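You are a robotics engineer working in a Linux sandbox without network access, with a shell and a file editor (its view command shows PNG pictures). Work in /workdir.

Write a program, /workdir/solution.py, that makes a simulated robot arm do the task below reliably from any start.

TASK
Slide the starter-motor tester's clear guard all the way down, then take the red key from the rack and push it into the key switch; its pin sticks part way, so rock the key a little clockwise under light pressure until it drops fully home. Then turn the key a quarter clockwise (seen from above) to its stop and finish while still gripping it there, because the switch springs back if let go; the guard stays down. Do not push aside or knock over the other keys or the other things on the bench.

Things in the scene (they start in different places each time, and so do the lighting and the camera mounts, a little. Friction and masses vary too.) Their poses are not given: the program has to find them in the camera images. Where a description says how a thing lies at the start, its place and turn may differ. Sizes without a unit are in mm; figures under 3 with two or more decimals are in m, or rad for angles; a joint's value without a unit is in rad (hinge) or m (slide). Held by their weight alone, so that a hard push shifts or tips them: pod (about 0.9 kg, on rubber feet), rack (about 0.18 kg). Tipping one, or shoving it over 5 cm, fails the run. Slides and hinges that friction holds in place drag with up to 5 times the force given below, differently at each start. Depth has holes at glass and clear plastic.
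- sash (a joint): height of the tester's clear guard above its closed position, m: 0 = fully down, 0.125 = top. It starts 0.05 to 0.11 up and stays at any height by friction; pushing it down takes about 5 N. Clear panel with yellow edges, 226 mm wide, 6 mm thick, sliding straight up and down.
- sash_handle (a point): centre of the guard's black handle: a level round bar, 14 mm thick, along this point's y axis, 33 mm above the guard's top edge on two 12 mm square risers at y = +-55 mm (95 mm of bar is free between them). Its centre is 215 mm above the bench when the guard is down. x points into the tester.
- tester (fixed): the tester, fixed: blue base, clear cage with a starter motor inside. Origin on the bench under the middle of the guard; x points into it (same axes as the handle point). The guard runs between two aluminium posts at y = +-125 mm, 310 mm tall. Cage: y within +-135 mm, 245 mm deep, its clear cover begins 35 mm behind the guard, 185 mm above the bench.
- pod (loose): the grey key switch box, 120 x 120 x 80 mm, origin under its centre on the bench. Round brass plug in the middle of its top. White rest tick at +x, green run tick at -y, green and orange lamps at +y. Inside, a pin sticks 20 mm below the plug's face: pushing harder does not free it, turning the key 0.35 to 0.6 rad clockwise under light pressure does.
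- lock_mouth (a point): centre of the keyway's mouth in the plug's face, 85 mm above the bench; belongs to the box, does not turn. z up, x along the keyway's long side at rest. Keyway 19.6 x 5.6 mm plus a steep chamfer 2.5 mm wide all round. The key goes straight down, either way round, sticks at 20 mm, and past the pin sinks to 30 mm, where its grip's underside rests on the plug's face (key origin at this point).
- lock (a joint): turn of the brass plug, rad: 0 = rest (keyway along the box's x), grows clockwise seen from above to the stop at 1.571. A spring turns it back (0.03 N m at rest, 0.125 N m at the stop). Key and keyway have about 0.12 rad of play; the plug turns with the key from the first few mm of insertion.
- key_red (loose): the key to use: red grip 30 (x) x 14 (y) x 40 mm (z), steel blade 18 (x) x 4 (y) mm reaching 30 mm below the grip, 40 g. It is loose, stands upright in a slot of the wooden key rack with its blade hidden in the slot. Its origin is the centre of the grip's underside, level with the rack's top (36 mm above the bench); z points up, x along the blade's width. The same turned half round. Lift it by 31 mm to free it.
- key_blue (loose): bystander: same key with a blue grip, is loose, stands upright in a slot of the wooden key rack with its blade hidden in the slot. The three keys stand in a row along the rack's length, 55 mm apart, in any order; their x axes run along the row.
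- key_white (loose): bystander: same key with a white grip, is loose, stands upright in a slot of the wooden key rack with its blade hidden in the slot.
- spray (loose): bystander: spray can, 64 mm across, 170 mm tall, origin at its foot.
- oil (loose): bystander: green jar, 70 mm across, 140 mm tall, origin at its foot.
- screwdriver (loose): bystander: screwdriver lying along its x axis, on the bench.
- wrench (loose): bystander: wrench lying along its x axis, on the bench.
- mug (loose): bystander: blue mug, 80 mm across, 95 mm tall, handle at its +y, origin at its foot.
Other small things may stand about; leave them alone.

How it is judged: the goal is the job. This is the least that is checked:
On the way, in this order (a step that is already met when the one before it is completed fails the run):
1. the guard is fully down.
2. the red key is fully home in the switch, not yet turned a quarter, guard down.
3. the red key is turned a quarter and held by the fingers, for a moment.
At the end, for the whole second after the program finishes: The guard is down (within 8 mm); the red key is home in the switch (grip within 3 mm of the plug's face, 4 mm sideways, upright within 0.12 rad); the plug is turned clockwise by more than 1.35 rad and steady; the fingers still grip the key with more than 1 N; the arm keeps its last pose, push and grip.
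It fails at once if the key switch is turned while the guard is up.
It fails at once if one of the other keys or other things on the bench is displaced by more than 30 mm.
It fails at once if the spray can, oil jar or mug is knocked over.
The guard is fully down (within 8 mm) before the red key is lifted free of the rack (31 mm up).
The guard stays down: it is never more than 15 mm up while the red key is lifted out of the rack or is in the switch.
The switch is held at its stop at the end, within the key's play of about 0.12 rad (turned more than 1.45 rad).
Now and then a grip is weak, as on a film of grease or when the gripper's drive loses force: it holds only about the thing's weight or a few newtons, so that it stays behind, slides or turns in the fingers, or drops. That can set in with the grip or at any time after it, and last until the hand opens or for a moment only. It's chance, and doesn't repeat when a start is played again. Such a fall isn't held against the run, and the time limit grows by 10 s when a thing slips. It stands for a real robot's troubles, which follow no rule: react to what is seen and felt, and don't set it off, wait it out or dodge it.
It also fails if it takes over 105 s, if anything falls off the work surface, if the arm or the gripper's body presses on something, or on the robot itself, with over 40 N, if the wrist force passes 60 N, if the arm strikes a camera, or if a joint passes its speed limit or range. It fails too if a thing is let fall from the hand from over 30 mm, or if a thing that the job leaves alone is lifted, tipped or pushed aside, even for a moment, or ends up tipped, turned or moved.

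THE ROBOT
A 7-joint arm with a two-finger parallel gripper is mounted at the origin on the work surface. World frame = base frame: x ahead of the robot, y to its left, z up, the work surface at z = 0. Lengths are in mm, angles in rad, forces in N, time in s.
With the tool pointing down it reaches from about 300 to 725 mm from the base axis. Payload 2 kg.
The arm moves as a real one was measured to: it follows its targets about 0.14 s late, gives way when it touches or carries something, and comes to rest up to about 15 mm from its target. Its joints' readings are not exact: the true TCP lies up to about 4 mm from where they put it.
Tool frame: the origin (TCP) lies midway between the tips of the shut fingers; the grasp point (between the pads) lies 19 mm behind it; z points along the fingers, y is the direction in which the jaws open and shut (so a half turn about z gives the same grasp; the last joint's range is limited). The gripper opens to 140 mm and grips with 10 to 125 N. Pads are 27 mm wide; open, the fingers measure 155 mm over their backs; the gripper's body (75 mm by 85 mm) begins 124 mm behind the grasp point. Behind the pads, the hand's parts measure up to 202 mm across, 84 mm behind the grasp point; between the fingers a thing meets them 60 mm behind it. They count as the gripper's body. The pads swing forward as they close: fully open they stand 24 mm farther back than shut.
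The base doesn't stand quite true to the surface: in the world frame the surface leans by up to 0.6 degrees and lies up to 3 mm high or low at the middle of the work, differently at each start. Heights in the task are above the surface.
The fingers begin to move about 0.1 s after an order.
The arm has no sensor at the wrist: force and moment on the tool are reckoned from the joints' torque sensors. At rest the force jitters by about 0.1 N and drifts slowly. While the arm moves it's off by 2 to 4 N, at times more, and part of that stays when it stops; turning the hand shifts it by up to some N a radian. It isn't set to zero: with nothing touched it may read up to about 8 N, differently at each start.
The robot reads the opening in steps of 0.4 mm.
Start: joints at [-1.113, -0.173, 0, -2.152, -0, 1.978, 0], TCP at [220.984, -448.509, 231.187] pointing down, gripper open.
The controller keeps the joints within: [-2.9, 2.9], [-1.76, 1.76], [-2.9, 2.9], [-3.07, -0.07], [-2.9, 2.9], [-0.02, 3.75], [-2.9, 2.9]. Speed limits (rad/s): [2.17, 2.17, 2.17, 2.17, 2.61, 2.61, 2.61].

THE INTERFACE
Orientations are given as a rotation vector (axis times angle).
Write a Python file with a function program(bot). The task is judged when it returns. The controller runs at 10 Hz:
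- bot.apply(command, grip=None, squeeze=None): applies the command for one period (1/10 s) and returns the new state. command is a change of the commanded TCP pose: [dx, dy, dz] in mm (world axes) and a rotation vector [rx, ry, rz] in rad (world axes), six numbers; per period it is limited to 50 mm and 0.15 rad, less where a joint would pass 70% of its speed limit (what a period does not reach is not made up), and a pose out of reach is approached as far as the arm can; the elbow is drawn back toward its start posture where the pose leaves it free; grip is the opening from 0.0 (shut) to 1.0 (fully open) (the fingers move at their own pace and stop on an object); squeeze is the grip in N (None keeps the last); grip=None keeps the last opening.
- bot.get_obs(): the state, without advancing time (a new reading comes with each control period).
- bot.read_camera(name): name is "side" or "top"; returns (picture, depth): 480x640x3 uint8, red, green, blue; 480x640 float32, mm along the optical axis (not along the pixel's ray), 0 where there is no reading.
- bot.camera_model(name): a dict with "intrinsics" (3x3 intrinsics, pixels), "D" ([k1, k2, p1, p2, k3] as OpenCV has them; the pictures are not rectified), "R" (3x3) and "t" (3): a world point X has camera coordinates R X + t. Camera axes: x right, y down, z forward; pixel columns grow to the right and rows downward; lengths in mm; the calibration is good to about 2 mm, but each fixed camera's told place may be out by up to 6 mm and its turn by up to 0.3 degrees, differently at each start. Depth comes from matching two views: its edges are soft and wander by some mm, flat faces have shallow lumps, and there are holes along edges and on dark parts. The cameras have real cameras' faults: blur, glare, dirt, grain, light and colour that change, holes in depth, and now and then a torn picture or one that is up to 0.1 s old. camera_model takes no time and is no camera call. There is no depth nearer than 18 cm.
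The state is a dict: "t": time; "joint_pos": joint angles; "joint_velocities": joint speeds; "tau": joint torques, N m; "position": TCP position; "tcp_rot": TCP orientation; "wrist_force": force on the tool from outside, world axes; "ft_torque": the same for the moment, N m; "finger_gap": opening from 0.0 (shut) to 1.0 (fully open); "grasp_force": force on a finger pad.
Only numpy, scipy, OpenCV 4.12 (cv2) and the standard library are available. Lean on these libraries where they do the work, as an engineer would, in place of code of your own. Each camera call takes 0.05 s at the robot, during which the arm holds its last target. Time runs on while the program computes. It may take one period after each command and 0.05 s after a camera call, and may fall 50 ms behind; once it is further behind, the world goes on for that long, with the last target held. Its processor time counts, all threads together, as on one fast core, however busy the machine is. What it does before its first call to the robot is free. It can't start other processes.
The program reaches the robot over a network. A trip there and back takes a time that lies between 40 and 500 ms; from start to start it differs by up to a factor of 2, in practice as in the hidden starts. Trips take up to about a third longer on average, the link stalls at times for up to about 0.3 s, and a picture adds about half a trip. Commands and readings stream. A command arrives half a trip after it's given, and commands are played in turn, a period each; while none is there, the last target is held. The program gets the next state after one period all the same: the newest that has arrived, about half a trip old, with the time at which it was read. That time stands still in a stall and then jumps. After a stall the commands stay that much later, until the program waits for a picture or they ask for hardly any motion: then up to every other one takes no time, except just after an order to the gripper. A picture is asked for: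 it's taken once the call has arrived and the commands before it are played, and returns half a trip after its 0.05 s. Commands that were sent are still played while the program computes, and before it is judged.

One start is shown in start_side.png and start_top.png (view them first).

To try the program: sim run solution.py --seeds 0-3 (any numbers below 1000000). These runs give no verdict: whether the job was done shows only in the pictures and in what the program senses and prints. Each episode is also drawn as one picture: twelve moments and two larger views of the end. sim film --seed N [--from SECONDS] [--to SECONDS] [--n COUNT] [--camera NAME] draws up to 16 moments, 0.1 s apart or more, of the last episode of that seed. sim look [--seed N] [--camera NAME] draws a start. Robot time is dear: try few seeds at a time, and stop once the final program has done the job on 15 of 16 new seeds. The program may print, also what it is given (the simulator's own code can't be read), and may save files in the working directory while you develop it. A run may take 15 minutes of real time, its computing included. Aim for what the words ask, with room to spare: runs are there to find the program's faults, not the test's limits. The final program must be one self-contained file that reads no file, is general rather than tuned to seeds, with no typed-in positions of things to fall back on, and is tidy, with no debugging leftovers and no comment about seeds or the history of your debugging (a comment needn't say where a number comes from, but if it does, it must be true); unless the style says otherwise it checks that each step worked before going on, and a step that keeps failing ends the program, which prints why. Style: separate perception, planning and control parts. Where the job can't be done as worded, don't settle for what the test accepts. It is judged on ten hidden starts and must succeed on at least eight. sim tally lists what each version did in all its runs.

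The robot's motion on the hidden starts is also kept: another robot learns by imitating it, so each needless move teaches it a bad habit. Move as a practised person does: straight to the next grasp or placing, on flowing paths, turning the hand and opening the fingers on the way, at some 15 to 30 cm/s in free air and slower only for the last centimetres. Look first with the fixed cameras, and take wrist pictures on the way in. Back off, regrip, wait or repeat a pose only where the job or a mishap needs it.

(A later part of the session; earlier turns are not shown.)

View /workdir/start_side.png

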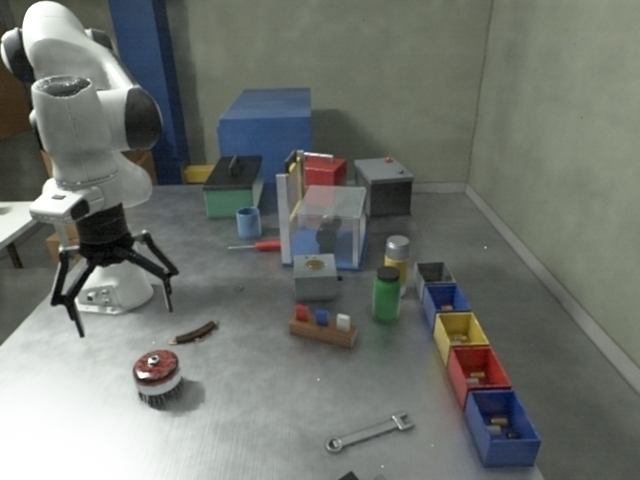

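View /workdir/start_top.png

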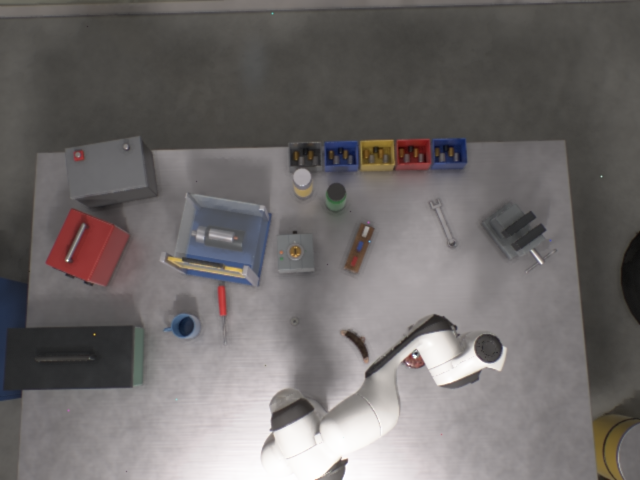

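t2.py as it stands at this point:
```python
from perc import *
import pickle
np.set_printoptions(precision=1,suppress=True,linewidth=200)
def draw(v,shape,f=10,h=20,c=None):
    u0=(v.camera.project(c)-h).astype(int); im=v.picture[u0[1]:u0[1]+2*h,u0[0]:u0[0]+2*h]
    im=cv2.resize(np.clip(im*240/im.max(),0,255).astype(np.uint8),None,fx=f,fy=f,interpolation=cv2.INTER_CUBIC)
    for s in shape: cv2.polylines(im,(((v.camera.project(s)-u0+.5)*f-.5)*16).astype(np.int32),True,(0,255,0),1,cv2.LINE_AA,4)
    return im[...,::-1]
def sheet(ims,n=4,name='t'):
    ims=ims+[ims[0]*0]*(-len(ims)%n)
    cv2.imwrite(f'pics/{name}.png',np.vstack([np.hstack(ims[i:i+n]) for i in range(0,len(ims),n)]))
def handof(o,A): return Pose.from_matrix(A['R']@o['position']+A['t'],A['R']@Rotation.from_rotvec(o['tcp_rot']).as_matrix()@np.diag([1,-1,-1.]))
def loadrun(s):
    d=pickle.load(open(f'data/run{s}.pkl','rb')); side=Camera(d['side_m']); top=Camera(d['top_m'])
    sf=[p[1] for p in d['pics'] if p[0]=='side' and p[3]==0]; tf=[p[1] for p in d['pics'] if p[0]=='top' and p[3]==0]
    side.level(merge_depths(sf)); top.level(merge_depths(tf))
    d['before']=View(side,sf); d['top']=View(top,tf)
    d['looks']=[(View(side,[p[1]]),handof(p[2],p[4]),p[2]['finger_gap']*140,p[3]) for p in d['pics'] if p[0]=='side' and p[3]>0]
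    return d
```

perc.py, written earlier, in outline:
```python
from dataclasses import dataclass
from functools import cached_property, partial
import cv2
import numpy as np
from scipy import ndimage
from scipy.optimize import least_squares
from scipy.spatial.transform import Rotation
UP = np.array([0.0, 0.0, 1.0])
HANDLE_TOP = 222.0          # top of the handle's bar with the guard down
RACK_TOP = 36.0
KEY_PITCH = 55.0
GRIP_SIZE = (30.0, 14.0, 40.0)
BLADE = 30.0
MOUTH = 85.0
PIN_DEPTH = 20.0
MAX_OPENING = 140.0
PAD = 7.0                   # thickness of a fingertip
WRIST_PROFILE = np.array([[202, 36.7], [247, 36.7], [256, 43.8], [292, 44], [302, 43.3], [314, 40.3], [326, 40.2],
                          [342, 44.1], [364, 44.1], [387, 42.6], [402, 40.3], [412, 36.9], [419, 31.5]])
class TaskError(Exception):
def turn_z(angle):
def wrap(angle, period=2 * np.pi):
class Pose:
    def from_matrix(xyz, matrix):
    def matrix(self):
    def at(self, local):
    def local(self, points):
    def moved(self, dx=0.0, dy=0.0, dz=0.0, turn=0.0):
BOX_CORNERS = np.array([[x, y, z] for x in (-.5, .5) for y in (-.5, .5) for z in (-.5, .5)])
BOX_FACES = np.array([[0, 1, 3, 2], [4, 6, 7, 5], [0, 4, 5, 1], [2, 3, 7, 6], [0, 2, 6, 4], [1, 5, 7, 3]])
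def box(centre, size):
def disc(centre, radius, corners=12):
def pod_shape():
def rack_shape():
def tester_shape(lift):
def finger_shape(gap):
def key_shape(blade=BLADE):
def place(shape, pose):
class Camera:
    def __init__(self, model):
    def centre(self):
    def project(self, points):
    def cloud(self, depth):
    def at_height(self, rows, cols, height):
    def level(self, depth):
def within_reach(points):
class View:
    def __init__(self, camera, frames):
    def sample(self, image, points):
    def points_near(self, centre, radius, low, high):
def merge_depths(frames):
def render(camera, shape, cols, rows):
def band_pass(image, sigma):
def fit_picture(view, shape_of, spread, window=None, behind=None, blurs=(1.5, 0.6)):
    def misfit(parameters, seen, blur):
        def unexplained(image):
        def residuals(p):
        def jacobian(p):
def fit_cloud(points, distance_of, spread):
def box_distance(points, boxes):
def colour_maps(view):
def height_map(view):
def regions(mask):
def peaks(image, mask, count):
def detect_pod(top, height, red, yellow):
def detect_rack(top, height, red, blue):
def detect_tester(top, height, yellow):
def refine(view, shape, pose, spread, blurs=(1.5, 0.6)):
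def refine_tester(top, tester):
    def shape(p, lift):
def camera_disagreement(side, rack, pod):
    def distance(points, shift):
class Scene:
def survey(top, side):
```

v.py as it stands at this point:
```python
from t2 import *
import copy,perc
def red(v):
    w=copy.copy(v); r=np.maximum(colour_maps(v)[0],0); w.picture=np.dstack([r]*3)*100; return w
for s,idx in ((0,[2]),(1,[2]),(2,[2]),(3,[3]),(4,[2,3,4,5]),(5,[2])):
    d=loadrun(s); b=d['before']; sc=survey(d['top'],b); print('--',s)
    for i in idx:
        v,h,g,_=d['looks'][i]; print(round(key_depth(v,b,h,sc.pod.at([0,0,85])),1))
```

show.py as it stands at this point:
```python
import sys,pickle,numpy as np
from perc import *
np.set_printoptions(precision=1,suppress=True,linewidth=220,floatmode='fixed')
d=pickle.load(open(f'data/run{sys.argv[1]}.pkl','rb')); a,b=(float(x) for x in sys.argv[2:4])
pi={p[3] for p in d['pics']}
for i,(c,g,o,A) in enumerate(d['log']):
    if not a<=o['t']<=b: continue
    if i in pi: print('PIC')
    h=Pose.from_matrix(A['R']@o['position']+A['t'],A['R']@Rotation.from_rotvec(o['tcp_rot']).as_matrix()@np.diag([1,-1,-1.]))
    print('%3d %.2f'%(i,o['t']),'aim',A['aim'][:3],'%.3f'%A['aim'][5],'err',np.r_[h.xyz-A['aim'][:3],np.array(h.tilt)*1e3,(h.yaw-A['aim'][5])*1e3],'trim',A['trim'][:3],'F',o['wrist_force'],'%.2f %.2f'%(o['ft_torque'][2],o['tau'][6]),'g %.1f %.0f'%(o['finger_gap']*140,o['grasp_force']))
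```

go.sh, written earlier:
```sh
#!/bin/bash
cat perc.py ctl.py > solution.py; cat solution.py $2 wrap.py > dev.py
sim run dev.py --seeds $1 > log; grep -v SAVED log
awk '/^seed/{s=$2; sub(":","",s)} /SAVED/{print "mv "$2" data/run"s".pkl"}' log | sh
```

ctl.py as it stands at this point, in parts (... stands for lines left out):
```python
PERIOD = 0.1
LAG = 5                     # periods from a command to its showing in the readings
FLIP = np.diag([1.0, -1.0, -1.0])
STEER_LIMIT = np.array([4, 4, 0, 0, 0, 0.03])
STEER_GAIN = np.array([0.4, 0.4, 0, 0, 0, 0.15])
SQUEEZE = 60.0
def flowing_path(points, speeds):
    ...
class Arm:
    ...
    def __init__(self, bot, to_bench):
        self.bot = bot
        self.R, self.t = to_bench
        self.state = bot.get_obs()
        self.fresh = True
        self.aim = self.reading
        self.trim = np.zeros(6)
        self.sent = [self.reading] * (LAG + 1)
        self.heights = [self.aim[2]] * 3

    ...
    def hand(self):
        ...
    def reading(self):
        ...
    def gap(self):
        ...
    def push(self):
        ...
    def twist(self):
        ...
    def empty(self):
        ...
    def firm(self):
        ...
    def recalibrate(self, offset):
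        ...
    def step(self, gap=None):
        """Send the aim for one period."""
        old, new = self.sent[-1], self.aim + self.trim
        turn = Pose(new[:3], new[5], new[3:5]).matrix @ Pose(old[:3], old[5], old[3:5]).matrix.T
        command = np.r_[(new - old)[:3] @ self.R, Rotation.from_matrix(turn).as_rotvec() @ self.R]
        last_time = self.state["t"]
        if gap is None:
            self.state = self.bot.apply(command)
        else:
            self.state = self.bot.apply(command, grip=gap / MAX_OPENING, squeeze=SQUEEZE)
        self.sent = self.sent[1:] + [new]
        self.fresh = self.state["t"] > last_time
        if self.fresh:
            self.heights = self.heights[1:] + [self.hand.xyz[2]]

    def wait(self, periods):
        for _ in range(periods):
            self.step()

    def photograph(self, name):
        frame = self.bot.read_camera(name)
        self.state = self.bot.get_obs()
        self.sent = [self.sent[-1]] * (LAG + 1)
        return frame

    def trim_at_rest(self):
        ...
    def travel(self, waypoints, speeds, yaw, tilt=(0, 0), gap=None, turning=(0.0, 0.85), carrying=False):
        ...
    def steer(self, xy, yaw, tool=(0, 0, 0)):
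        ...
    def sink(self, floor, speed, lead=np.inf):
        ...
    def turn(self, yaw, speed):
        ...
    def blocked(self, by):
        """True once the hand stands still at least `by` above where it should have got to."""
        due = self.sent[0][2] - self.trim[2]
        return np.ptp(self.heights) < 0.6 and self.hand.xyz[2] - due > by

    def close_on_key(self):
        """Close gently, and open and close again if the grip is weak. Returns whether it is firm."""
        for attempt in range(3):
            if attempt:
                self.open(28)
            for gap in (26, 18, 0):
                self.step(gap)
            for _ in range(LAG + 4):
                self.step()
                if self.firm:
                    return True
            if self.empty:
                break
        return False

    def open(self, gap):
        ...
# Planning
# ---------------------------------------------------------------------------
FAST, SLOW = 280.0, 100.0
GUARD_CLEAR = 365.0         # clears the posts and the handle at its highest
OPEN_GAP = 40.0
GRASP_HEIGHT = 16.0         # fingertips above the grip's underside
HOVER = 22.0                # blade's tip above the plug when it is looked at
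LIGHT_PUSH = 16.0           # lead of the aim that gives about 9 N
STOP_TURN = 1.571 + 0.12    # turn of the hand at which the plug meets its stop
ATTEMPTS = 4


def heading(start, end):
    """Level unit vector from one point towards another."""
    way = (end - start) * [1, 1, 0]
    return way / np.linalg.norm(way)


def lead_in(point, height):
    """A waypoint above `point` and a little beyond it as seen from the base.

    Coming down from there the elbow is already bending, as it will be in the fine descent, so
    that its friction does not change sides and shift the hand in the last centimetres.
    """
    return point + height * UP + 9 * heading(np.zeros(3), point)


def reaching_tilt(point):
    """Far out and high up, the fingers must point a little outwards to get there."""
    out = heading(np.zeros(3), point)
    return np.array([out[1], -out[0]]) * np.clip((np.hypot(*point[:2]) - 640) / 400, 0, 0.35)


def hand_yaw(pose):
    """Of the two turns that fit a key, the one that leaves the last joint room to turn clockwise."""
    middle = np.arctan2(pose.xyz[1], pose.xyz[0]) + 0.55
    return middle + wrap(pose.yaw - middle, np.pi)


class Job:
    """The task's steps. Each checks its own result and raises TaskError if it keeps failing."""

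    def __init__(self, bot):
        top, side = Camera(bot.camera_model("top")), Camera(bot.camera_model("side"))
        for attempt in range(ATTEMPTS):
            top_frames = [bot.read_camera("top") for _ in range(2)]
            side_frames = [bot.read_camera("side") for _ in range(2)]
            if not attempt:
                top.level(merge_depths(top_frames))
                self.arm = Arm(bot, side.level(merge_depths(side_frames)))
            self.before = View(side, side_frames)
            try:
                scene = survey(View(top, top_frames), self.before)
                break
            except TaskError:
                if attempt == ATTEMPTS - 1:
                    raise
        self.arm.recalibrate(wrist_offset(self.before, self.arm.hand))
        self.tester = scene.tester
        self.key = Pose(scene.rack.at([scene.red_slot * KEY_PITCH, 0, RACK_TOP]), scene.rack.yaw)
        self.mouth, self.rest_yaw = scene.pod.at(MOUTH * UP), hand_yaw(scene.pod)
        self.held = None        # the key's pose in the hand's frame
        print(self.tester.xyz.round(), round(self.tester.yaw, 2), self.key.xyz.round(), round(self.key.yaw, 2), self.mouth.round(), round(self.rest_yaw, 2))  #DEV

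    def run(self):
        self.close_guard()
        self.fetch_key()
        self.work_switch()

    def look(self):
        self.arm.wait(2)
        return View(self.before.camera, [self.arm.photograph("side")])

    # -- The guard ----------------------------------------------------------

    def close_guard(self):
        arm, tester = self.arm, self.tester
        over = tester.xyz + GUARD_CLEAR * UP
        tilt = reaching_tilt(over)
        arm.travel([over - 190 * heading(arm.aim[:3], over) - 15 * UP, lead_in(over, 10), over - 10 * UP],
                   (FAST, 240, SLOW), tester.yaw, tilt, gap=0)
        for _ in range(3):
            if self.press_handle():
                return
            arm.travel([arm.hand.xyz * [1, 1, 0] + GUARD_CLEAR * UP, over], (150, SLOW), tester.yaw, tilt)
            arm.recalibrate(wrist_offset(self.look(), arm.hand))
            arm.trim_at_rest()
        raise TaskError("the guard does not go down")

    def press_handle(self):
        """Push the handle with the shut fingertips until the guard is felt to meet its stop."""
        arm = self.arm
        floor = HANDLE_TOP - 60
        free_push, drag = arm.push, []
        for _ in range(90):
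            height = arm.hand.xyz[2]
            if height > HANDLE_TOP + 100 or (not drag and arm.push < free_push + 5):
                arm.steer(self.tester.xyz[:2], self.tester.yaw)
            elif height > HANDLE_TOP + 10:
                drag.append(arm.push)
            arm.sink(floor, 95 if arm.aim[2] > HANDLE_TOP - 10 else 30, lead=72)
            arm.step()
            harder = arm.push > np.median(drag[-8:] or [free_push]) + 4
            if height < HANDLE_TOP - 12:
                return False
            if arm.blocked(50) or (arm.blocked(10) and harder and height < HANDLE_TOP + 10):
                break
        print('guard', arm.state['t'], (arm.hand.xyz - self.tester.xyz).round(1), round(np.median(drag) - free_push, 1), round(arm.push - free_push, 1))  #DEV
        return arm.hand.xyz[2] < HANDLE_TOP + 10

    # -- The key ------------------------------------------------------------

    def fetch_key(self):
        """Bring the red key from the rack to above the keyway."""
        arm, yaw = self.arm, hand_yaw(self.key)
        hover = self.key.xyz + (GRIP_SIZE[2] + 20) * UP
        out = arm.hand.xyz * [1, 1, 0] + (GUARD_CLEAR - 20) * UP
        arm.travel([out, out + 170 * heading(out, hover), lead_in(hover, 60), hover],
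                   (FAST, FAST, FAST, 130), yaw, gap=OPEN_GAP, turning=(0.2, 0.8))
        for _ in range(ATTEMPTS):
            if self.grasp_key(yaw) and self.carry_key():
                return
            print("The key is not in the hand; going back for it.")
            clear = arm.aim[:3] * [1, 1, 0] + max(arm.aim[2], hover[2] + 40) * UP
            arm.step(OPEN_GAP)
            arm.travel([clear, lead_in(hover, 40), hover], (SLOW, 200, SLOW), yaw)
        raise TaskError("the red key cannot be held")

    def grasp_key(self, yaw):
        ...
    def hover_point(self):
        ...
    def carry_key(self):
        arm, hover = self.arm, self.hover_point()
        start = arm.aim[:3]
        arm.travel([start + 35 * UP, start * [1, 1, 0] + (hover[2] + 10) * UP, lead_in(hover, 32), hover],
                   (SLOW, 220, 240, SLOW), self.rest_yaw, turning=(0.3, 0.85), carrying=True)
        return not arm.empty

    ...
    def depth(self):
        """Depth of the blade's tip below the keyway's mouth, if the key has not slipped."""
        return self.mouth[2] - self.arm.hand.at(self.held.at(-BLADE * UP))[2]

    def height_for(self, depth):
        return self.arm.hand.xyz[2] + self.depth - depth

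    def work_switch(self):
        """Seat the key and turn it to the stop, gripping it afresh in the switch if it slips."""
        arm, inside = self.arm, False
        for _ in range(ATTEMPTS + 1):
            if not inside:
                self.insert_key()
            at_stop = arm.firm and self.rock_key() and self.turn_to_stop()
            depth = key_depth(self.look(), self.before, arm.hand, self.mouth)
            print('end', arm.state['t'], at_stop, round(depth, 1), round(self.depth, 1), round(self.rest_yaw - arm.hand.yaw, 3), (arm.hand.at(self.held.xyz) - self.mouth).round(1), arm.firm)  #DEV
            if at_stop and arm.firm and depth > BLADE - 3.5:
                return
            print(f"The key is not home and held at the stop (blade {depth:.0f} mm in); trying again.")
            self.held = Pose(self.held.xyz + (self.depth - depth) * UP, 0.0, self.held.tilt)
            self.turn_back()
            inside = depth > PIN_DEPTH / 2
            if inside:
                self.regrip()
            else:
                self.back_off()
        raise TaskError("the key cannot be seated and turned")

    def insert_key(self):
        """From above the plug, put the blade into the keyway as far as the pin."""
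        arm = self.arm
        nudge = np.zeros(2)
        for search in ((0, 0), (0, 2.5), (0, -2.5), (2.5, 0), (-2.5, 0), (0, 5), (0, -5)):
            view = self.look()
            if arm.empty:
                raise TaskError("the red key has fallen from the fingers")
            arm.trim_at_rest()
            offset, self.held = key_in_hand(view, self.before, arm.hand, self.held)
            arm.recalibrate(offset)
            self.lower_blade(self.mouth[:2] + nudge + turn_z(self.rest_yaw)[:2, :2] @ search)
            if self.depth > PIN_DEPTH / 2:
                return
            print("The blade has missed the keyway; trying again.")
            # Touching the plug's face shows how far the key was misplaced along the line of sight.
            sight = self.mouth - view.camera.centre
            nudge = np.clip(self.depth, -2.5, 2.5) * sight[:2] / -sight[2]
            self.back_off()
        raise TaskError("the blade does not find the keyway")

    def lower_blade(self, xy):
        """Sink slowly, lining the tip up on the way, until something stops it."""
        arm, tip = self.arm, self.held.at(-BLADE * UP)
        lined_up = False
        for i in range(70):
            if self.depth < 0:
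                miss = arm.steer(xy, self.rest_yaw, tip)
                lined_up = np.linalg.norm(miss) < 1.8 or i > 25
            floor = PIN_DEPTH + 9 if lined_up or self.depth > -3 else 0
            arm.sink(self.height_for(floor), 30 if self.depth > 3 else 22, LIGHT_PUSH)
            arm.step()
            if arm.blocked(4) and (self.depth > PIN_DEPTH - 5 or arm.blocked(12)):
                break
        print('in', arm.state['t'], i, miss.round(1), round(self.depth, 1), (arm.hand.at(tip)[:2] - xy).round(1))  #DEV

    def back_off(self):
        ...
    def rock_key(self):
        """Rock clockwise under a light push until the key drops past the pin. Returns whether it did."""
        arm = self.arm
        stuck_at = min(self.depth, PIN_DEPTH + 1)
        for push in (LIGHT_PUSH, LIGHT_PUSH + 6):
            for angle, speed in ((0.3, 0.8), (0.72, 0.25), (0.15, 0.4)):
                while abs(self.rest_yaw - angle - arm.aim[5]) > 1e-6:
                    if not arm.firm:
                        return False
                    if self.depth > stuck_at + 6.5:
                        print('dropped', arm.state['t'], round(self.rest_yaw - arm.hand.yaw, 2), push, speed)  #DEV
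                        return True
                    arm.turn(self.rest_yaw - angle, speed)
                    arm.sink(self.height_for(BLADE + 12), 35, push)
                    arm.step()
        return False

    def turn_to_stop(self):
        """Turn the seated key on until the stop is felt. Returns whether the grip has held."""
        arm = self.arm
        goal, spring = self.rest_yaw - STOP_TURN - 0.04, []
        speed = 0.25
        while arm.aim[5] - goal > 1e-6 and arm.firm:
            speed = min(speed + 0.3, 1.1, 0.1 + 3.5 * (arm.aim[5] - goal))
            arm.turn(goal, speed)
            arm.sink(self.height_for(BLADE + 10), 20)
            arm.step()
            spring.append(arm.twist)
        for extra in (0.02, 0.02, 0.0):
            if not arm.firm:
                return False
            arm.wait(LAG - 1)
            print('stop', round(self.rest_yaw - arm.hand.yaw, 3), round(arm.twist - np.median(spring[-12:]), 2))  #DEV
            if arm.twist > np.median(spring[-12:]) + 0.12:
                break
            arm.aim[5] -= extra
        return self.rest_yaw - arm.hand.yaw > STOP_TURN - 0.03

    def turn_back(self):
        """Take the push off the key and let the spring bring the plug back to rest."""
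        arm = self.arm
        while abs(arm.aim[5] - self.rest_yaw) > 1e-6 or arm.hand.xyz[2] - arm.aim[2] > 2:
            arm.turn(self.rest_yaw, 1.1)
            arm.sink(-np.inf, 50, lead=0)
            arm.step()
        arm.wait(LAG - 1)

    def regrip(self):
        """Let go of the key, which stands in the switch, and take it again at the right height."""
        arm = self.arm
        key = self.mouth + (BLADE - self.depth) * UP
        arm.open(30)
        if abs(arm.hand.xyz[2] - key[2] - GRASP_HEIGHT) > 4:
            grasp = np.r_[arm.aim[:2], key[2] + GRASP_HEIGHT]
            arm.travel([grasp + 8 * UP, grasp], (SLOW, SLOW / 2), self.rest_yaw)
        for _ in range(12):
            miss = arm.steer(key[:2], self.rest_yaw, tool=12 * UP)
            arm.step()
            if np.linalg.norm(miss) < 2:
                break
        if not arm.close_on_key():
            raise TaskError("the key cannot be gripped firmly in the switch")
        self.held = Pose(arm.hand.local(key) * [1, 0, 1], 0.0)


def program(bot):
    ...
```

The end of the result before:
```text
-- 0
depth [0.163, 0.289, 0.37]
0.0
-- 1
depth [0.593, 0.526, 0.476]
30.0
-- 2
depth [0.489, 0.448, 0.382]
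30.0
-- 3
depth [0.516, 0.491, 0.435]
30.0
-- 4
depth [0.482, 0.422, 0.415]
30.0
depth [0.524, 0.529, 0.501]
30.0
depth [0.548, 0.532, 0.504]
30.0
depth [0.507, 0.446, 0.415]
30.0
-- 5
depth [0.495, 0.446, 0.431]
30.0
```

```bash
cd /workdir; python3 - <<'E'
s=open('ctl.py').read()
def rep(a,b):
    global s
    assert a in s,a
    s=s.replace(a,b)
def between(a,b,new):
    global s
    i=s.index(a); j=s.index(b,i); s=s[:i]+new+s[j:]
rep("self.heights = [self.aim[2]] * 3","self.seen = [self.state[\"position\"]] * 3")
rep("self.heights = self.heights[1:] + [self.hand.xyz[2]]","self.seen = self.seen[1:] + [self.state[\"position\"]]")
rep("np.ptp(self.heights) < 0.6","np.ptp(self.seen, axis=0)[2] < 0.6")
between("    @property\n    def twist","    @property\n    def empty","")
between("    def wait(","    def photograph",'''    def settle(self):
        """Hold the aim until the hand has all but stopped."""
        for _ in range(15):
            self.step()
            if self.fresh and np.linalg.norm(self.seen[-1] - self.seen[-2]) < 4:
                break

''')
between("            for _ in range(LAG + 4):","            if self.empty:",'''            steady = 0
            for _ in range(LAG + 7):
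                self.step()
                steady = steady + self.fresh if self.firm else 0
                if steady >= 3:
                    return True
''')
rep("        self.arm.wait(2)\n","        self.arm.settle()\n")
between("def lead_in","def reaching_tilt",'''def lead_in(start, point, height):
    """A waypoint above `point`; on the way out from the base, also a little beyond it.

    Coming down from there the elbow is already bending, as it will be in the fine descent, so
    that its friction does not change sides and shift the hand in the last centimetres.
    """
    beyond = np.clip(0.3 * (np.hypot(*point[:2]) - np.hypot(*start[:2])), 0, 9)
    return point + height * UP + beyond * heading(np.zeros(3), point)


''')
rep("LIGHT_PUSH = 16.0           # lead of the aim that gives about 9 N","LIGHT_PUSH = 18.0           # lead of the aim that gives about 10 N")
between("    def close_guard","    # -- The key ---",'''    def close_guard(self):
        arm, tester = self.arm, self.tester
        # In a brisk descent the hand swings out from the base by a few mm.
        over = tester.xyz + GUARD_CLEAR * UP - 3 * heading(np.zeros(3), tester.xyz)
        tilt, start = reaching_tilt(over), arm.aim[:3]
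        arm.travel([over - 190 * heading(start, over) - 15 * UP, lead_in(start, over, 10), over - 10 * UP],
                   (FAST, 240, SLOW), tester.yaw, tilt, gap=0)
        for _ in range(ATTEMPTS):
            if self.press_handle():
                return
            print("The guard is not down; trying again.")
            arm.travel([np.r_[arm.aim[:2], GUARD_CLEAR], over], (150, SLOW), tester.yaw, tilt)
            arm.recalibrate(wrist_offset(self.look(), arm.hand))
            arm.trim_at_rest()
            arm.aim[:2] = over[:2]
        raise TaskError("the guard does not go down")

    def press_handle(self):
        """Push the handle with the shut fingertips until the guard is felt to meet its stop."""
        arm, drag = self.arm, [self.arm.push]
        for _ in range(90):
            arm.sink(HANDLE_TOP - 60, 100 if arm.aim[2] > HANDLE_TOP - 10 else 30, lead=72)
            arm.step()
            lift = arm.hand.xyz[2] - HANDLE_TOP
            if lift > 10:
                drag.append(arm.push)
            elif lift < -12:
                return False
            elif arm.blocked(10) and arm.push > np.median(drag[-5:]) + 4:
                break
            if arm.blocked(52):
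                break
        print('guard', arm.state['t'], self.tester.local(arm.hand.xyz).round(1), round(np.median(drag[-5:]) - drag[0], 1), round(arm.push - drag[0], 1))  #DEV
        return lift <= 10

''')
rep("lead_in(hover, 60)","lead_in(out, hover, 60)"); rep("lead_in(hover, 40)","lead_in(clear, hover, 40)"); rep("lead_in(hover, 32)","lead_in(start, hover, 32)")
between("    def work_switch","    def lower_blade",'''    def take_depth_as(self, depth):
        self.held = self.held.moved(dz=self.depth - depth)

    def work_switch(self):
        """Seat the key and turn it to the stop, gripping it afresh in the switch if it slips."""
        arm, inside = self.arm, False
        for _ in range(ATTEMPTS + 1):
            felt_pin = not inside and self.insert_key()
            inside = inside or felt_pin
            at_stop = inside and arm.firm and self.rock_key() and self.turn_to_stop()
            print('end', arm.state['t'], at_stop, round(self.depth, 1), round(self.rest_yaw - arm.hand.yaw, 3), (arm.hand.at(self.held.xyz) - self.mouth).round(1), arm.firm)  #DEV
            if at_stop and felt_pin and abs(self.depth - BLADE) < 2.5:
                return
            depth = key_depth(self.look(), self.before, arm.hand, self.mouth)
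            if at_stop and arm.firm and depth == BLADE:
                return
            print("The key has slipped or is not home; trying again.")
            inside = inside or depth > 0
            self.take_depth_as(max(depth, PIN_DEPTH) if inside else 0)
            self.turn_back()
            if inside:
                self.regrip()
            else:
                self.back_off()
        raise TaskError("the key cannot be seated and turned")

    def insert_key(self):
        """From above the plug, put the blade into the keyway. Returns whether the pin was clearly felt."""
        arm = self.arm
        for search in ((0, 0), (0, 3), (0, -3), (3, 0), (-3, 0), (0, 6), (0, -6)):
            view = self.look()
            if arm.empty:
                raise TaskError("the red key has fallen from the fingers")
            arm.trim_at_rest()
            offset, self.held = key_in_hand(view, self.before, arm.hand, self.held)
            arm.recalibrate(offset)
            self.lower_blade(self.mouth[:2] + turn_z(self.rest_yaw)[:2, :2] @ search)
            if arm.firm and abs(self.depth - PIN_DEPTH) < 4:
                self.take_depth_as(PIN_DEPTH)
                return True
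            if self.depth > PIN_DEPTH / 2:
                return False
            print("The blade has missed the keyway; trying again.")
            self.back_off()
        raise TaskError("the blade does not find the keyway")

''')
rep("floor = PIN_DEPTH + 9 if","floor = PIN_DEPTH + 14 if")
rep("stuck_at = min(self.depth, PIN_DEPTH + 1)\n        ","")
rep("arm = self.arm\n        for push in","arm = self.arm\n        for push in")
rep("self.depth > stuck_at + 6.5","self.depth > BLADE - 4")
rep("self.height_for(BLADE + 12), 35","self.height_for(BLADE + 15), 35")
between("    def turn_to_stop","    def regrip",'''    def turn_to_stop(self):
        """Turn the seated key on until it bears on the stop. Returns whether it got there, firmly held."""
        arm = self.arm
        goal, speed = self.rest_yaw - STOP_TURN - 0.05, 0.25
        for _ in range(40):
            speed = min(speed + 0.3, 1.1, 0.15 + 3.5 * (arm.aim[5] - goal))
            arm.turn(goal, speed)
            arm.sink(self.height_for(BLADE + 14), 30)
            arm.step()
            if not arm.firm:
                return False
            if self.rest_yaw - arm.hand.yaw > STOP_TURN:
                return True
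        return self.rest_yaw - arm.hand.yaw > STOP_TURN - 0.04

    def turn_back(self):
        """Take the push off the key and let the spring bring the plug back to rest."""
        arm = self.arm
        for _ in range(30):
            arm.turn(self.rest_yaw, 1.1)
            arm.sink(-np.inf, 50, lead=0)
            arm.step()
            if abs(arm.hand.yaw - self.rest_yaw) < 0.1 and arm.hand.xyz[2] - arm.sent[0][2] + arm.trim[2] < 8:
                break

''')
open('ctl.py','w').write(s)
E
./go.sh 6-11
```

```text
seed 6: ran (25.82 s, 1.35 s of it while the program computed)
  peaks (forces smoothed over 0.04 s; joint_speed as a share of its limit): {'wrist_N': 22.68, 'joint_speed': 0.42}
  printed:
    [509. 291.   0.] -0.09 [ 548. -254.   36.] 0.18 [521.  52.  85.] -0.13
    guard 8.35 [  1.5  -0.3 222.7] 9.1 18.2
    hand [ 0.1 -1.2  1.6] [-0.7 -1. ] 0.47
    grasp 14.9167 11 [ 0.3 -0.3] [ -1.8  -1.8 -17.6] True
    key [-1.1 -0.9  0. ] [ 1.3 -0.8  0. ] -0.9 0.14
    in 21.3833 26 [ 0.  -0.7] 19.1 [1.9 0.4]
    dropped 22.4833 0.35 18.0 0.25
    end 24.2917 True 29.9 1.696 [2.5 0.4 0.1] True
    Done: the guard is down and the key is held at the switch's stop.
seed 7: ran (28.32 s, 1.5 s of it while the program computed)
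  peaks (forces smoothed over 0.04 s; joint_speed as a share of its limit): {'wrist_N': 20.77, 'joint_speed': 0.42}
  printed:
    [613. 267.   0.] -0.28 [ 458. -347.   36.] -0.52 [568. -40.  85.] 0.26
    guard 9.2417 [  6.    2.1 223.4] 8.8 14.4
    hand [-1.6  0.9  2.2] [-0.8 -1.3] 0.31
    grasp 16.7917 13 [ 0.  -0.1] [ -0.6  -1.6 -18.1] True
    key [-0.4 -1.   0. ] [-0.4 -1.   0. ] 0.8 0.33
    in 23.475 26 [-0.8  0.3] 19.9 [0.3 0.1]
    dropped 24.65 0.34 18.0 0.25
    end 26.65 True 29.7 1.691 [0.7 0.8 0.3] True
    Done: the guard is down and the key is held at the switch's stop.
seed 8: ran (25.74 s, 1.4 s of it while the program computed)
  peaks (forces smoothed over 0.04 s; joint_speed as a share of its limit): {'wrist_N': 23.1, 'joint_speed': 0.44}
  printed:
    [547. 335.   0.] 0.12 [ 449. -272.   36.] -0.28 [ 593. -160.   85.] -0.12
    guard 8.6167 [  7.1   1.  226.3] 8.8 19.2
    hand [-0.2 -1.4 -1. ] [-2.   1.1] 0.43
    grasp 15.5667 12 [0.8 0.8] [ -0.3  -0.2 -17.1] True
    key [ 1.4  0.8 -0. ] [2.  0.8 0. ] -0.1 0.17
    in 21.1917 24 [ 0.1 -0.1] 18.9 [1.8 2.4]
    dropped 22.225 0.32 18.0 0.25
    end 24.1083 True 30.0 1.705 [ 4.1  4.  -0. ] True
    Done: the guard is down and the key is held at the switch's stop.
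seed 9: ran (25.27 s, 1.45 s of it while the program computed)
  peaks (forces smoothed over 0.04 s; joint_speed as a share of its limit): {'wrist_N': 20.07, 'joint_speed': 0.43}
  printed:
    [628. 237.   0.] 0.22 [ 542. -293.   36.] 0.06 [474.  47.  85.] 0.33
    guard 8.3 [  4.5  -2.5 221. ] 9.3 15.5
    hand [-1.8  1.4  0.2] [-2.3 -0.1] 0.12
    grasp 14.6333 11 [ 0.2 -0.6] [ -1.1  -1.3 -17.4] True
    key [ 0.  -1.9  0. ] [-2.1 -2.1  0. ] 2.3 0.06
    in 20.8583 25 [ 0.2 -1.7] 22.0 [-0.5  0.2]
    dropped 21.8917 0.34 18.0 0.25
    end 23.725 True 29.8 1.712 [ 0.3 -1.6  0.2] True
    Done: the guard is down and the key is held at the switch's stop.
seed 10: ran (26.72 s, 1.11 s of it while the program computed)
  peaks (forces smoothed over 0.04 s; joint_speed as a share of its limit): {'wrist_N': 21.79, 'joint_speed': 0.43}
  printed:
    [665. 264.   0.] 0.0 [ 676. -195.   36.] 0.34 [538. -83.  85.] 0.28
    guard 8.8083 [  6.4  -0.6 223.3] 9.1 14.8
    hand [-1.1  1.2  1.4] [-2.3 -1.3] 0.31
    grasp 15.525 12 [-0.2 -0.9] [ -1.2  -0.6 -17.4] True
    key [ 1.4 -1.6  0. ] [-0.1 -1.6  0. ] 2.8 0.1
    in 22.0833 33 [ 1.9 -0.5] 21.1 [-0.  -1.6]
    dropped 23.2917 0.38 18.0 0.25
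    end 25.0917 True 29.7 1.7 [ 0.7 -1.6  0.2] True
    Done: the guard is down and the key is held at the switch's stop.
seed 11: ran (26.01 s, 1.19 s of it while the program computed)
  peaks (forces smoothed over 0.04 s; joint_speed as a share of its limit): {'wrist_N': 26.04, 'joint_speed': 0.42}
  printed:
    [520. 213.   0.] -0.13 [ 435. -239.   36.] 0.11 [431. -54.  85.] -0.29
    guard 8.4917 [ -2.9   0.3 222.6] 9.5 14.8
    hand [-0.8  0.2 -0. ] [-1.6  1. ] 0.18
    grasp 15.425 13 [0.2 0.3] [ -0.2   0.5 -16.9] True
    key [-1.3 -0.1  0. ] [-0.3  0.   0. ] 0.3 0.15
    in 21.4833 27 [-0. -2.] 20.4 [2.6 2.6]
    dropped 22.5917 0.36 18.0 0.25
    end 24.4 True 30.0 1.696 [2.2 2.  0. ] True
    Done: the guard is down and the key is held at the switch's stop.
seed 6 drawn, picture: /workdir/pics/film_29_6.png
seed 7 drawn, picture: /workdir/pics/film_29_7.png
seed 8 drawn, picture: /workdir/pics/film_29_8.png
seed 9 drawn, picture: /workdir/pics/film_29_9.png
seed 10 drawn, picture: /workdir/pics/film_29_10.png
seed 11 drawn, picture: /workdir/pics/film_29_11.png
6 run
```

```bash
cd /workdir; sim tally | tail -4; cat > v.py <<'E'
from t2 import *
import perc,sys
rows=[];ims=[]
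for s in map(int,sys.argv[1:]):
    d=loadrun(s); b=d['before']; top=d['top']; sc=survey(top,b); L=d['log']
    red,blue,yel=colour_maps(top); h=height_map(top)
    ra,slot=detect_rack(top,h,red,blue); ra=refine(top,rack_shape(),ra,(4,4,.05)); pa=refine(top,pod_shape(),detect_pod(top,h,red,yel),(4,4,.05))
    C=pa.moved(*(sc.rack.xyz-ra.xyz)); A=sc.pod
    win=C.at(box((0,0,83),(34,20,1)).reshape(-1,3))
    p,_=fit_picture(b,lambda p:place(pod_shape(),C.moved(*p)),(1,1),win,blurs=(.6,)); B=C.moved(*p)
    # truth: key origin while seated, early in the turn
    ic=[i for i,l in enumerate(L) if l[2]['grasp_force']>50 and 10<l[2]['finger_gap']*140<13][0]
    key=sc.rack.at([sc.red_slot*55,0,36]); hd=handof(*L[ic+1][2:]).local(key)*[1,0,1]
    il=[p[3] for p in d['pics'] if p[3]>ic][0]
    y0=L[il+15][3]['aim'][5]
    T=np.mean([handof(o,a).at(hd-[0,0,10]) for c,g,o,a in L[il+15:] if 0.1<y0-handof(o,a).yaw<0.9],0)
    r=np.r_[(A.xyz-T)[:2],(B.xyz-T)[:2],(C.xyz-T)[:2]]; rows.append(r); print(s,r,'yaw %.3f %.3f'%(A.yaw,C.yaw))
    ims.append(draw(b,place(pod_shape(),A),7,28,A.at([0,0,60])))
rows=np.array(rows); print(rows.mean(0),rows.std(0)); sheet(ims,4)
E
OPENBLAS_NUM_THREADS=1 python3 v.py 0 1 2 4 5 6 7 8 9 10 11 2>&1 | tail -15;OPENBLAS_NUM_THREADS=1 python3 v.py 1 2 4 5 6 7 8 9 10 11; python3 show.py 8 19 21.5 | cut -c1-150; python3 show.py 11 19 21.5 | cut -c1-150
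```

View /workdir/pics/t.png

```text
version 6, dev.py: 1 runs, on seeds 1; peak wrist force 24 N, highest fall 0 mm, largest shift of a thing to be left alone 1 mm
version 7, dev.py: 4 runs, on seeds 2-5; peak wrist force 24 N, highest fall 11 mm, largest shift of a thing to be left alone 4 mm
version 8, dev.py: 6 runs, on seeds 6-11; peak wrist force 26 N, highest fall 0 mm, largest shift of a thing to be left alone 2 mm
The program as it stands hasn't run.
  return _methods._mean(a, axis=axis, dtype=dtype,
numpy/_core/_methods.py:144: RuntimeWarning: invalid value encountered in scalar divide
  ret = ret.dtype.type(ret / rcount)
0 [nan nan nan nan nan nan] yaw 0.183 0.173
1 [-1.5  0.6 -0.8 -2.1 -1.5  0.8] yaw -0.065 -0.081
2 [-0.7  0.8 -0.   1.4 -0.6  2.5] yaw -0.349 -0.353
4 [-0.1 -1.2 -0.3 -3.9  1.8 -1. ] yaw -0.258 -0.258
5 [-2.7  1.1 -5.3  1.4 -0.7  1. ] yaw -0.370 -0.370
6 [-1.6  0.2  1.1  0.8 -2.3 -0.6] yaw -0.130 -0.126
7 [-0.1 -0.8 -1.5 -2.3  0.  -1.3] yaw 0.257 0.258
8 [-2.7 -3.4 -1.4 -3.  -1.1 -1.7] yaw -0.124 -0.097
9 [ 0.3  0.8 -0.8  2.6  2.2  1.6] yaw 0.333 0.322
10 [ 0.2  2.1 -0.4  1.8 -0.3  2.2] yaw 0.283 0.269
11 [-2.  -1.8 -2.2 -1.8 -1.3 -0.3] yaw -0.292 -0.300
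[nan nan nan nan nan nan] [nan nan nan nan nan nan]
1 [-1.5  0.6 -0.8 -2.1 -1.5  0.8] yaw -0.065 -0.081
2 [-0.7  0.8 -0.   1.4 -0.6  2.5] yaw -0.349 -0.353
4 [-0.1 -1.2 -0.3 -3.9  1.8 -1. ] yaw -0.258 -0.258
5 [-2.7  1.1 -5.3  1.4 -0.7  1. ] yaw -0.370 -0.370
6 [-1.6  0.2  1.1  0.8 -2.3 -0.6] yaw -0.130 -0.126
7 [-0.1 -0.8 -1.5 -2.3  0.  -1.3] yaw 0.257 0.258
8 [-2.7 -3.4 -1.4 -3.  -1.1 -1.7] yaw -0.124 -0.097
9 [ 0.3  0.8 -0.8  2.6  2.2  1.6] yaw 0.333 0.322
10 [ 0.2  2.1 -0.4  1.8 -0.3  2.2] yaw 0.283 0.269
11 [-2.  -1.8 -2.2 -1.8 -1.3 -0.3] yaw -0.292 -0.300
[-1.1 -0.2 -1.2 -0.5 -0.4  0.3] [1.1 1.5 1.6 2.2 1.3 1.4]
152 19.02 aim [ 593.1 -160.6  146.7] -0.123 err [ 2.8  2.5  6.5 17.1 -8.3 11.9] trim [ 0.8 -1.0  1.5] F [ 6.4 -0.2  1.4] -0.34 -0.04 g 11.5 60
153 19.12 aim [ 593.1 -160.6  144.5] -0.124 err [ 2.4  1.3  7.9 16.6 -8.6 10.2] trim [ 0.8 -1.0  1.5] F [ 5.6 -1.6  2.3] -0.24 0.07 g 11.5 60
154 19.20 aim [ 593.1 -160.6  142.3] -0.124 err [ 1.8  0.1  8.8 16.0 -8.6  8.2] trim [ 1.0 -0.4  1.5] F [4.9 0.5 2.2] -0.31 -0.05 g 11.5 60
155 19.32 aim [ 593.0 -160.6  140.1] -0.124 err [ 0.8 -1.0  8.7 15.5 -8.5  6.2] trim [1.3 0.4 1.5] F [5.1 0.4 2.7] -0.32 -0.04 g 11.5 60
156 19.42 aim [ 593.0 -160.6  137.9] -0.124 err [ 0.1 -1.3  8.9 15.3 -8.5  5.5] trim [1.2 0.5 1.5] F [ 4.8 -0.4  3.9] -0.28 0.03 g 11.5 60
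157 19.51 aim [ 593.0 -160.6  135.7] -0.124 err [-0.3 -1.0  9.4 15.1 -8.6  5.8] trim [1.1 0.4 1.5] F [5.2 0.8 3.1] -0.37 -0.04 g 11.5 60
158 19.62 aim [ 593.0 -160.6  133.5] -0.124 err [-0.2 -0.3  9.3 14.9 -8.7  6.9] trim [1.1 0.3 1.5] F [4.3 2.6 2.5] -0.44 -0.08 g 11.5 60
159 19.71 aim [ 593.0 -160.6  131.3] -0.124 err [-0.1  0.3  9.6 14.8 -8.8  8.0] trim [ 1.1 -0.1  1.5] F [3.2 0.9 2.8] -0.24 0.15 g 11.5 60
160 19.80 aim [ 593.0 -160.6  129.1] -0.124 err [-0.1  0.6  9.7 14.7 -8.7  8.4] trim [ 1.1 -0.4  1.5] F [5.4 0.2 1.6] -0.34 0.08 g 11.5 60
161 19.87 aim [ 593.0 -160.6  126.9] -0.124 err [-0.1  0.6 10.4 14.5 -8.6  8.4] trim [ 1.2 -0.4  1.5] F [ 3.6 -0.3  1.5] -0.18 0.19 g 11.5 60
162 20.02 aim [ 593.0 -160.5  124.7] -0.124 err [-0.2 -0.0  9.0 14.1 -8.5  7.4] trim [ 1.2 -0.3  1.5] F [ 3.4 -0.6  1.2] -0.14 0.22 g 11.5 60
163 20.12 aim [ 593.0 -160.5  122.5] -0.124 err [-0.1  0.2  9.6 14.1 -8.4  7.4] trim [ 1.3 -0.0  1.5] F [4.2 1.1 4.1] -0.22 0.18 g 11.5 60
164 20.21 aim [ 593.0 -160.5  120.3] -0.124 err [ 0.2  1.0 10.6 14.0 -8.9  7.3] trim [1.3 0.0 1.5] F [5.4 0.4 3.3] -0.27 0.10 g 11.5 60
165 20.30 aim [ 593.0 -160.5  118.1] -0.124 err [ 0.7  1.6 11.4 13.7 -9.9  7.2] trim [1.3 0.0 1.5] F [6.2 0.2 3.8] -0.28 0.12 g 11.5 60
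166 20.43 aim [ 593.0 -160.5  115.9] -0.124 err [  1.2   2.3  11.4  13.5 -10.8   6.9] trim [1.3 0.0 1.5] F [ 5.0 -0.7  2.5] -0.16 0.21 g 11.5 60
167 20.52 aim [ 593.0 -160.5  112.9] -0.124 err [  1.3   2.3  11.7  13.4 -10.8   6.7] trim [1.3 0.0 1.5] F [ 4.9 -0.1  2.8] -0.15 0.21 g 11.5 60
168 20.52 aim [ 593.0 -160.5  109.9] -0.124 err [  1.3   2.3  14.5  13.4 -10.8   6.7] trim [1.3 0.0 1.5] F [ 4.7 -0.2  2.1] -0.14 0.26 g 11.5 60
169 20.52 aim [ 593.0 -160.5  106.9] -0.124 err [  1.3   2.3  17.5  13.4 -10.8   6.7] trim [1.3 0.0 1.5] F [ 4.7 -0.2  2.1] -0.14 0.26 g 11.5 60
170 20.79 aim [ 593.0 -160.5  106.4] -0.124 err [  1.5   2.4  10.8  13.4 -10.3   6.7] trim [1.3 0.0 1.5] F [5.2 1.2 3.3] -0.28 0.12 g 11.5 60
171 20.87 aim [ 593.0 -160.5  103.4] -0.124 err [  1.5   2.4  12.1  13.4 -10.2   6.7] trim [1.3 0.0 1.5] F [5.1 1.5 3.4] -0.28 0.10 g 11.5 60
172 21.02 aim [ 593.0 -160.5  100.4] -0.124 err [  1.6   2.5  12.9  13.3 -10.3   6.7] trim [1.3 0.0 1.5] F [4.2 0.9 7.2] -0.18 0.18 g 11.5 60
173 21.11 aim [ 593.0 -160.5   98.1] -0.124 err [  1.7   2.5  15.1  13.1 -10.5   6.8] trim [1.3 0.0 1.5] F [3.7 0.8 7.6] -0.18 0.18 g 11.5 60
174 21.19 aim [ 593.0 -160.5   98.1] -0.124 err [  1.7   2.5  15.1  13.0 -10.4   6.8] trim [1.3 0.0 1.5] F [3.7 0.5 7.4] -0.17 0.22 g 11.5 60
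175 21.32 aim [ 593.0 -160.5   95.2] -0.204 err [  1.8   2.5  17.9  12.7 -10.7  86.9] trim [1.3 0.0 1.5] F [3.4 0.6 9.5] -0.17 0.20 g 11.5 60
176 21.42 aim [ 593.0 -160.5   95.1] -0.284 err [  1.8   2.5  17.9  12.5 -11.0 167.0] trim [1.3 0.0 1.5] F [ 3.1  1.2 10.6] -0.21 0.18 g 11.5 60
177 21.50 aim [ 593.0 -160.5   95.0] -0.364 err [  1.9   2.4  17.9  12.3 -11.3 247.0] trim [1.3 0.0 1.5] F [ 3.4  1.3 11.2] -0.24 0.13 g 11.5 61
150 19.10 aim [430.5 -54.4 144.2] -0.292 err [ 0.1 -2.3  8.6  7.5 -4.2 12.8] trim [1.2 3.0 0.7] F [-0.9  1.2 -2.2] 0.07 0.46 g 11.5 59
151 19.17 aim [430.4 -54.4 142.0] -0.292 err [ 0.3 -1.6 10.3  7.3 -5.0  8.3] trim [1.1 2.8 0.7] F [ 0.5  1.8 -2.5] 0.10 0.46 g 11.5 59
152 19.29 aim [430.4 -54.4 139.8] -0.292 err [ 0.1 -0.1 10.7  7.5 -6.5  2.9] trim [1.0 2.4 0.7] F [-0.1  3.3 -1.3] 0.17 0.57 g 11.5 59
153 19.39 aim [430.4 -54.4 137.6] -0.292 err [-0.3  0.7 11.1  8.1 -7.5  0.8] trim [1.1 2.4 0.7] F [-1.6  2.1 -1.8] 0.11 0.50 g 11.5 59
154 19.47 aim [430.3 -54.4 135.4] -0.292 err [-0.5  1.0 11.8  8.8 -8.1  0.1] trim [1.3 2.3 0.7] F [-1.6  2.9 -1.2] 0.16 0.53 g 11.5 59
155 19.56 aim [430.3 -54.5 133.2] -0.292 err [-0.7  1.1 12.1  9.9 -8.7 -0.3] trim [1.5 2.2 0.7] F [-1.1  0.9 -1.5] 0.03 0.38 g 11.5 59
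156 19.69 aim [430.2 -54.5 131.0] -0.292 err [-0.8  1.1 11.4 11.7 -9.1 -1.2] trim [1.8 2.1 0.7] F [-0.3  0.6 -3.6] 0.02 0.37 g 11.5 59
157 19.77 aim [430.2 -54.6 128.8] -0.292 err [-0.7  1.3 11.8 12.7 -9.1 -1.5] trim [1.9 2.0 0.7] F [-1.2  0.2 -2.1] 0.01 0.38 g 11.5 59
158 19.86 aim [430.2 -54.6 126.6] -0.292 err [-0.6  1.5 12.3 13.6 -9.3 -1.6] trim [1.9 1.7 0.7] F [-0.4  0.6 -1.6] 0.04 0.39 g 11.5 59
159 19.98 aim [430.2 -54.7 124.4] -0.292 err [-0.3  1.7 11.9 15.0 -9.6 -1.6] trim [1.9 1.5 0.7] F [-0.2  1.6 -2.2] 0.09 0.49 g 11.5 59
160 20.08 aim [430.2 -54.7 126.6] -0.292 err [ 0.0  1.9  7.5 16.1 -9.8 -1.8] trim [1.8 1.2 0.7] F [-1.2  1.9 -3.4] 0.12 0.51 g 11.5 59
161 20.19 aim [430.2 -54.8 124.4] -0.292 err [ 0.2  2.1  7.3 17.2 -9.9 -2.1] trim [1.7 0.9 0.7] F [-1.1  1.8 -2.2] 0.09 0.49 g 11.5 59
162 20.29 aim [430.2 -54.8 122.2] -0.292 err [ 0.3  2.1  7.4 18.2 -9.7 -2.5] trim [1.7 0.9 0.7] F [-1.2  4.1 -3.5] 0.23 0.59 g 11.5 59
163 20.39 aim [430.2 -54.8 120.0] -0.292 err [ 0.3  2.1  7.9 19.2 -9.2 -3.0] trim [1.7 0.9 0.7] F [-2.0  1.1 -3.1] 0.07 0.41 g 11.5 59
164 20.47 aim [430.2 -54.8 117.0] -0.292 err [ 0.3  2.1 10.6 19.9 -9.3 -3.4] trim [1.7 0.9 0.7] F [-1.7  1.1 -3.5] 0.06 0.37 g 11.5 59
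165 20.59 aim [430.2 -54.8 114.0] -0.292 err [  0.5   2.0  13.3  20.8 -10.2  -4.1] trim [1.7 0.9 0.7] F [-1.5  1.4 -2.3] 0.07 0.41 g 11.5 59
166 20.68 aim [430.2 -54.8 111.0] -0.292 err [  0.6   2.0  15.4  21.3 -10.9  -4.4] trim [1.7 0.9 0.7] F [-3.3  2.4 -1.7] 0.14 0.47 g 11.5 59
167 20.79 aim [430.2 -54.8 108.5] -0.292 err [  0.6   2.1  15.7  21.9 -11.5  -4.4] trim [1.7 0.9 0.7] F [-1.5  2.7 -1.9] 0.15 0.51 g 11.5 59
168 20.90 aim [430.2 -54.8 106.2] -0.292 err [  0.7   2.3  15.3  22.5 -11.9  -4.4] trim [1.7 0.9 0.7] F [-1.9  0.7 -2.0] 0.05 0.40 g 11.5 59
169 20.97 aim [430.2 -54.8 103.5] -0.292 err [  0.7   2.4  16.1  22.9 -12.1  -4.4] trim [1.7 0.9 0.7] F [-1.9  2.6 -2.0] 0.14 0.51 g 11.5 59
170 21.08 aim [430.2 -54.8 101.5] -0.292 err [  0.8   2.5  14.4  23.5 -12.2  -4.4] trim [1.7 0.9 0.7] F [-3.0  3.1 -1.7] 0.17 0.55 g 11.5 59
171 21.17 aim [430.2 -54.8  98.5] -0.292 err [  0.9   2.6  14.9  23.8 -12.1  -4.2] trim [1.7 0.9 0.7] F [-0.0  2.8 -1.2] 0.16 0.55 g 11.5 59
172 21.27 aim [430.2 -54.8  97.8] -0.292 err [  1.3   2.5  13.6  23.8 -12.8  -4.1] trim [1.7 0.9 0.7] F [-1.2  1.8  4.6] 0.10 0.46 g 11.5 60
173 21.38 aim [430.2 -54.8  97.8] -0.292 err [  1.9   2.3  13.7  23.5 -14.5  -4.0] trim [1.7 0.9 0.7] F [-1.2  1.2  1.9] 0.07 0.46 g 11.5 60
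174 21.48 aim [430.2 -54.8  97.8] -0.292 err [  2.3   2.2  13.6  23.3 -15.9  -4.1] trim [1.7 0.9 0.7] F [-2.1  1.4  4.3] 0.08 0.46 g 11.5 60
```

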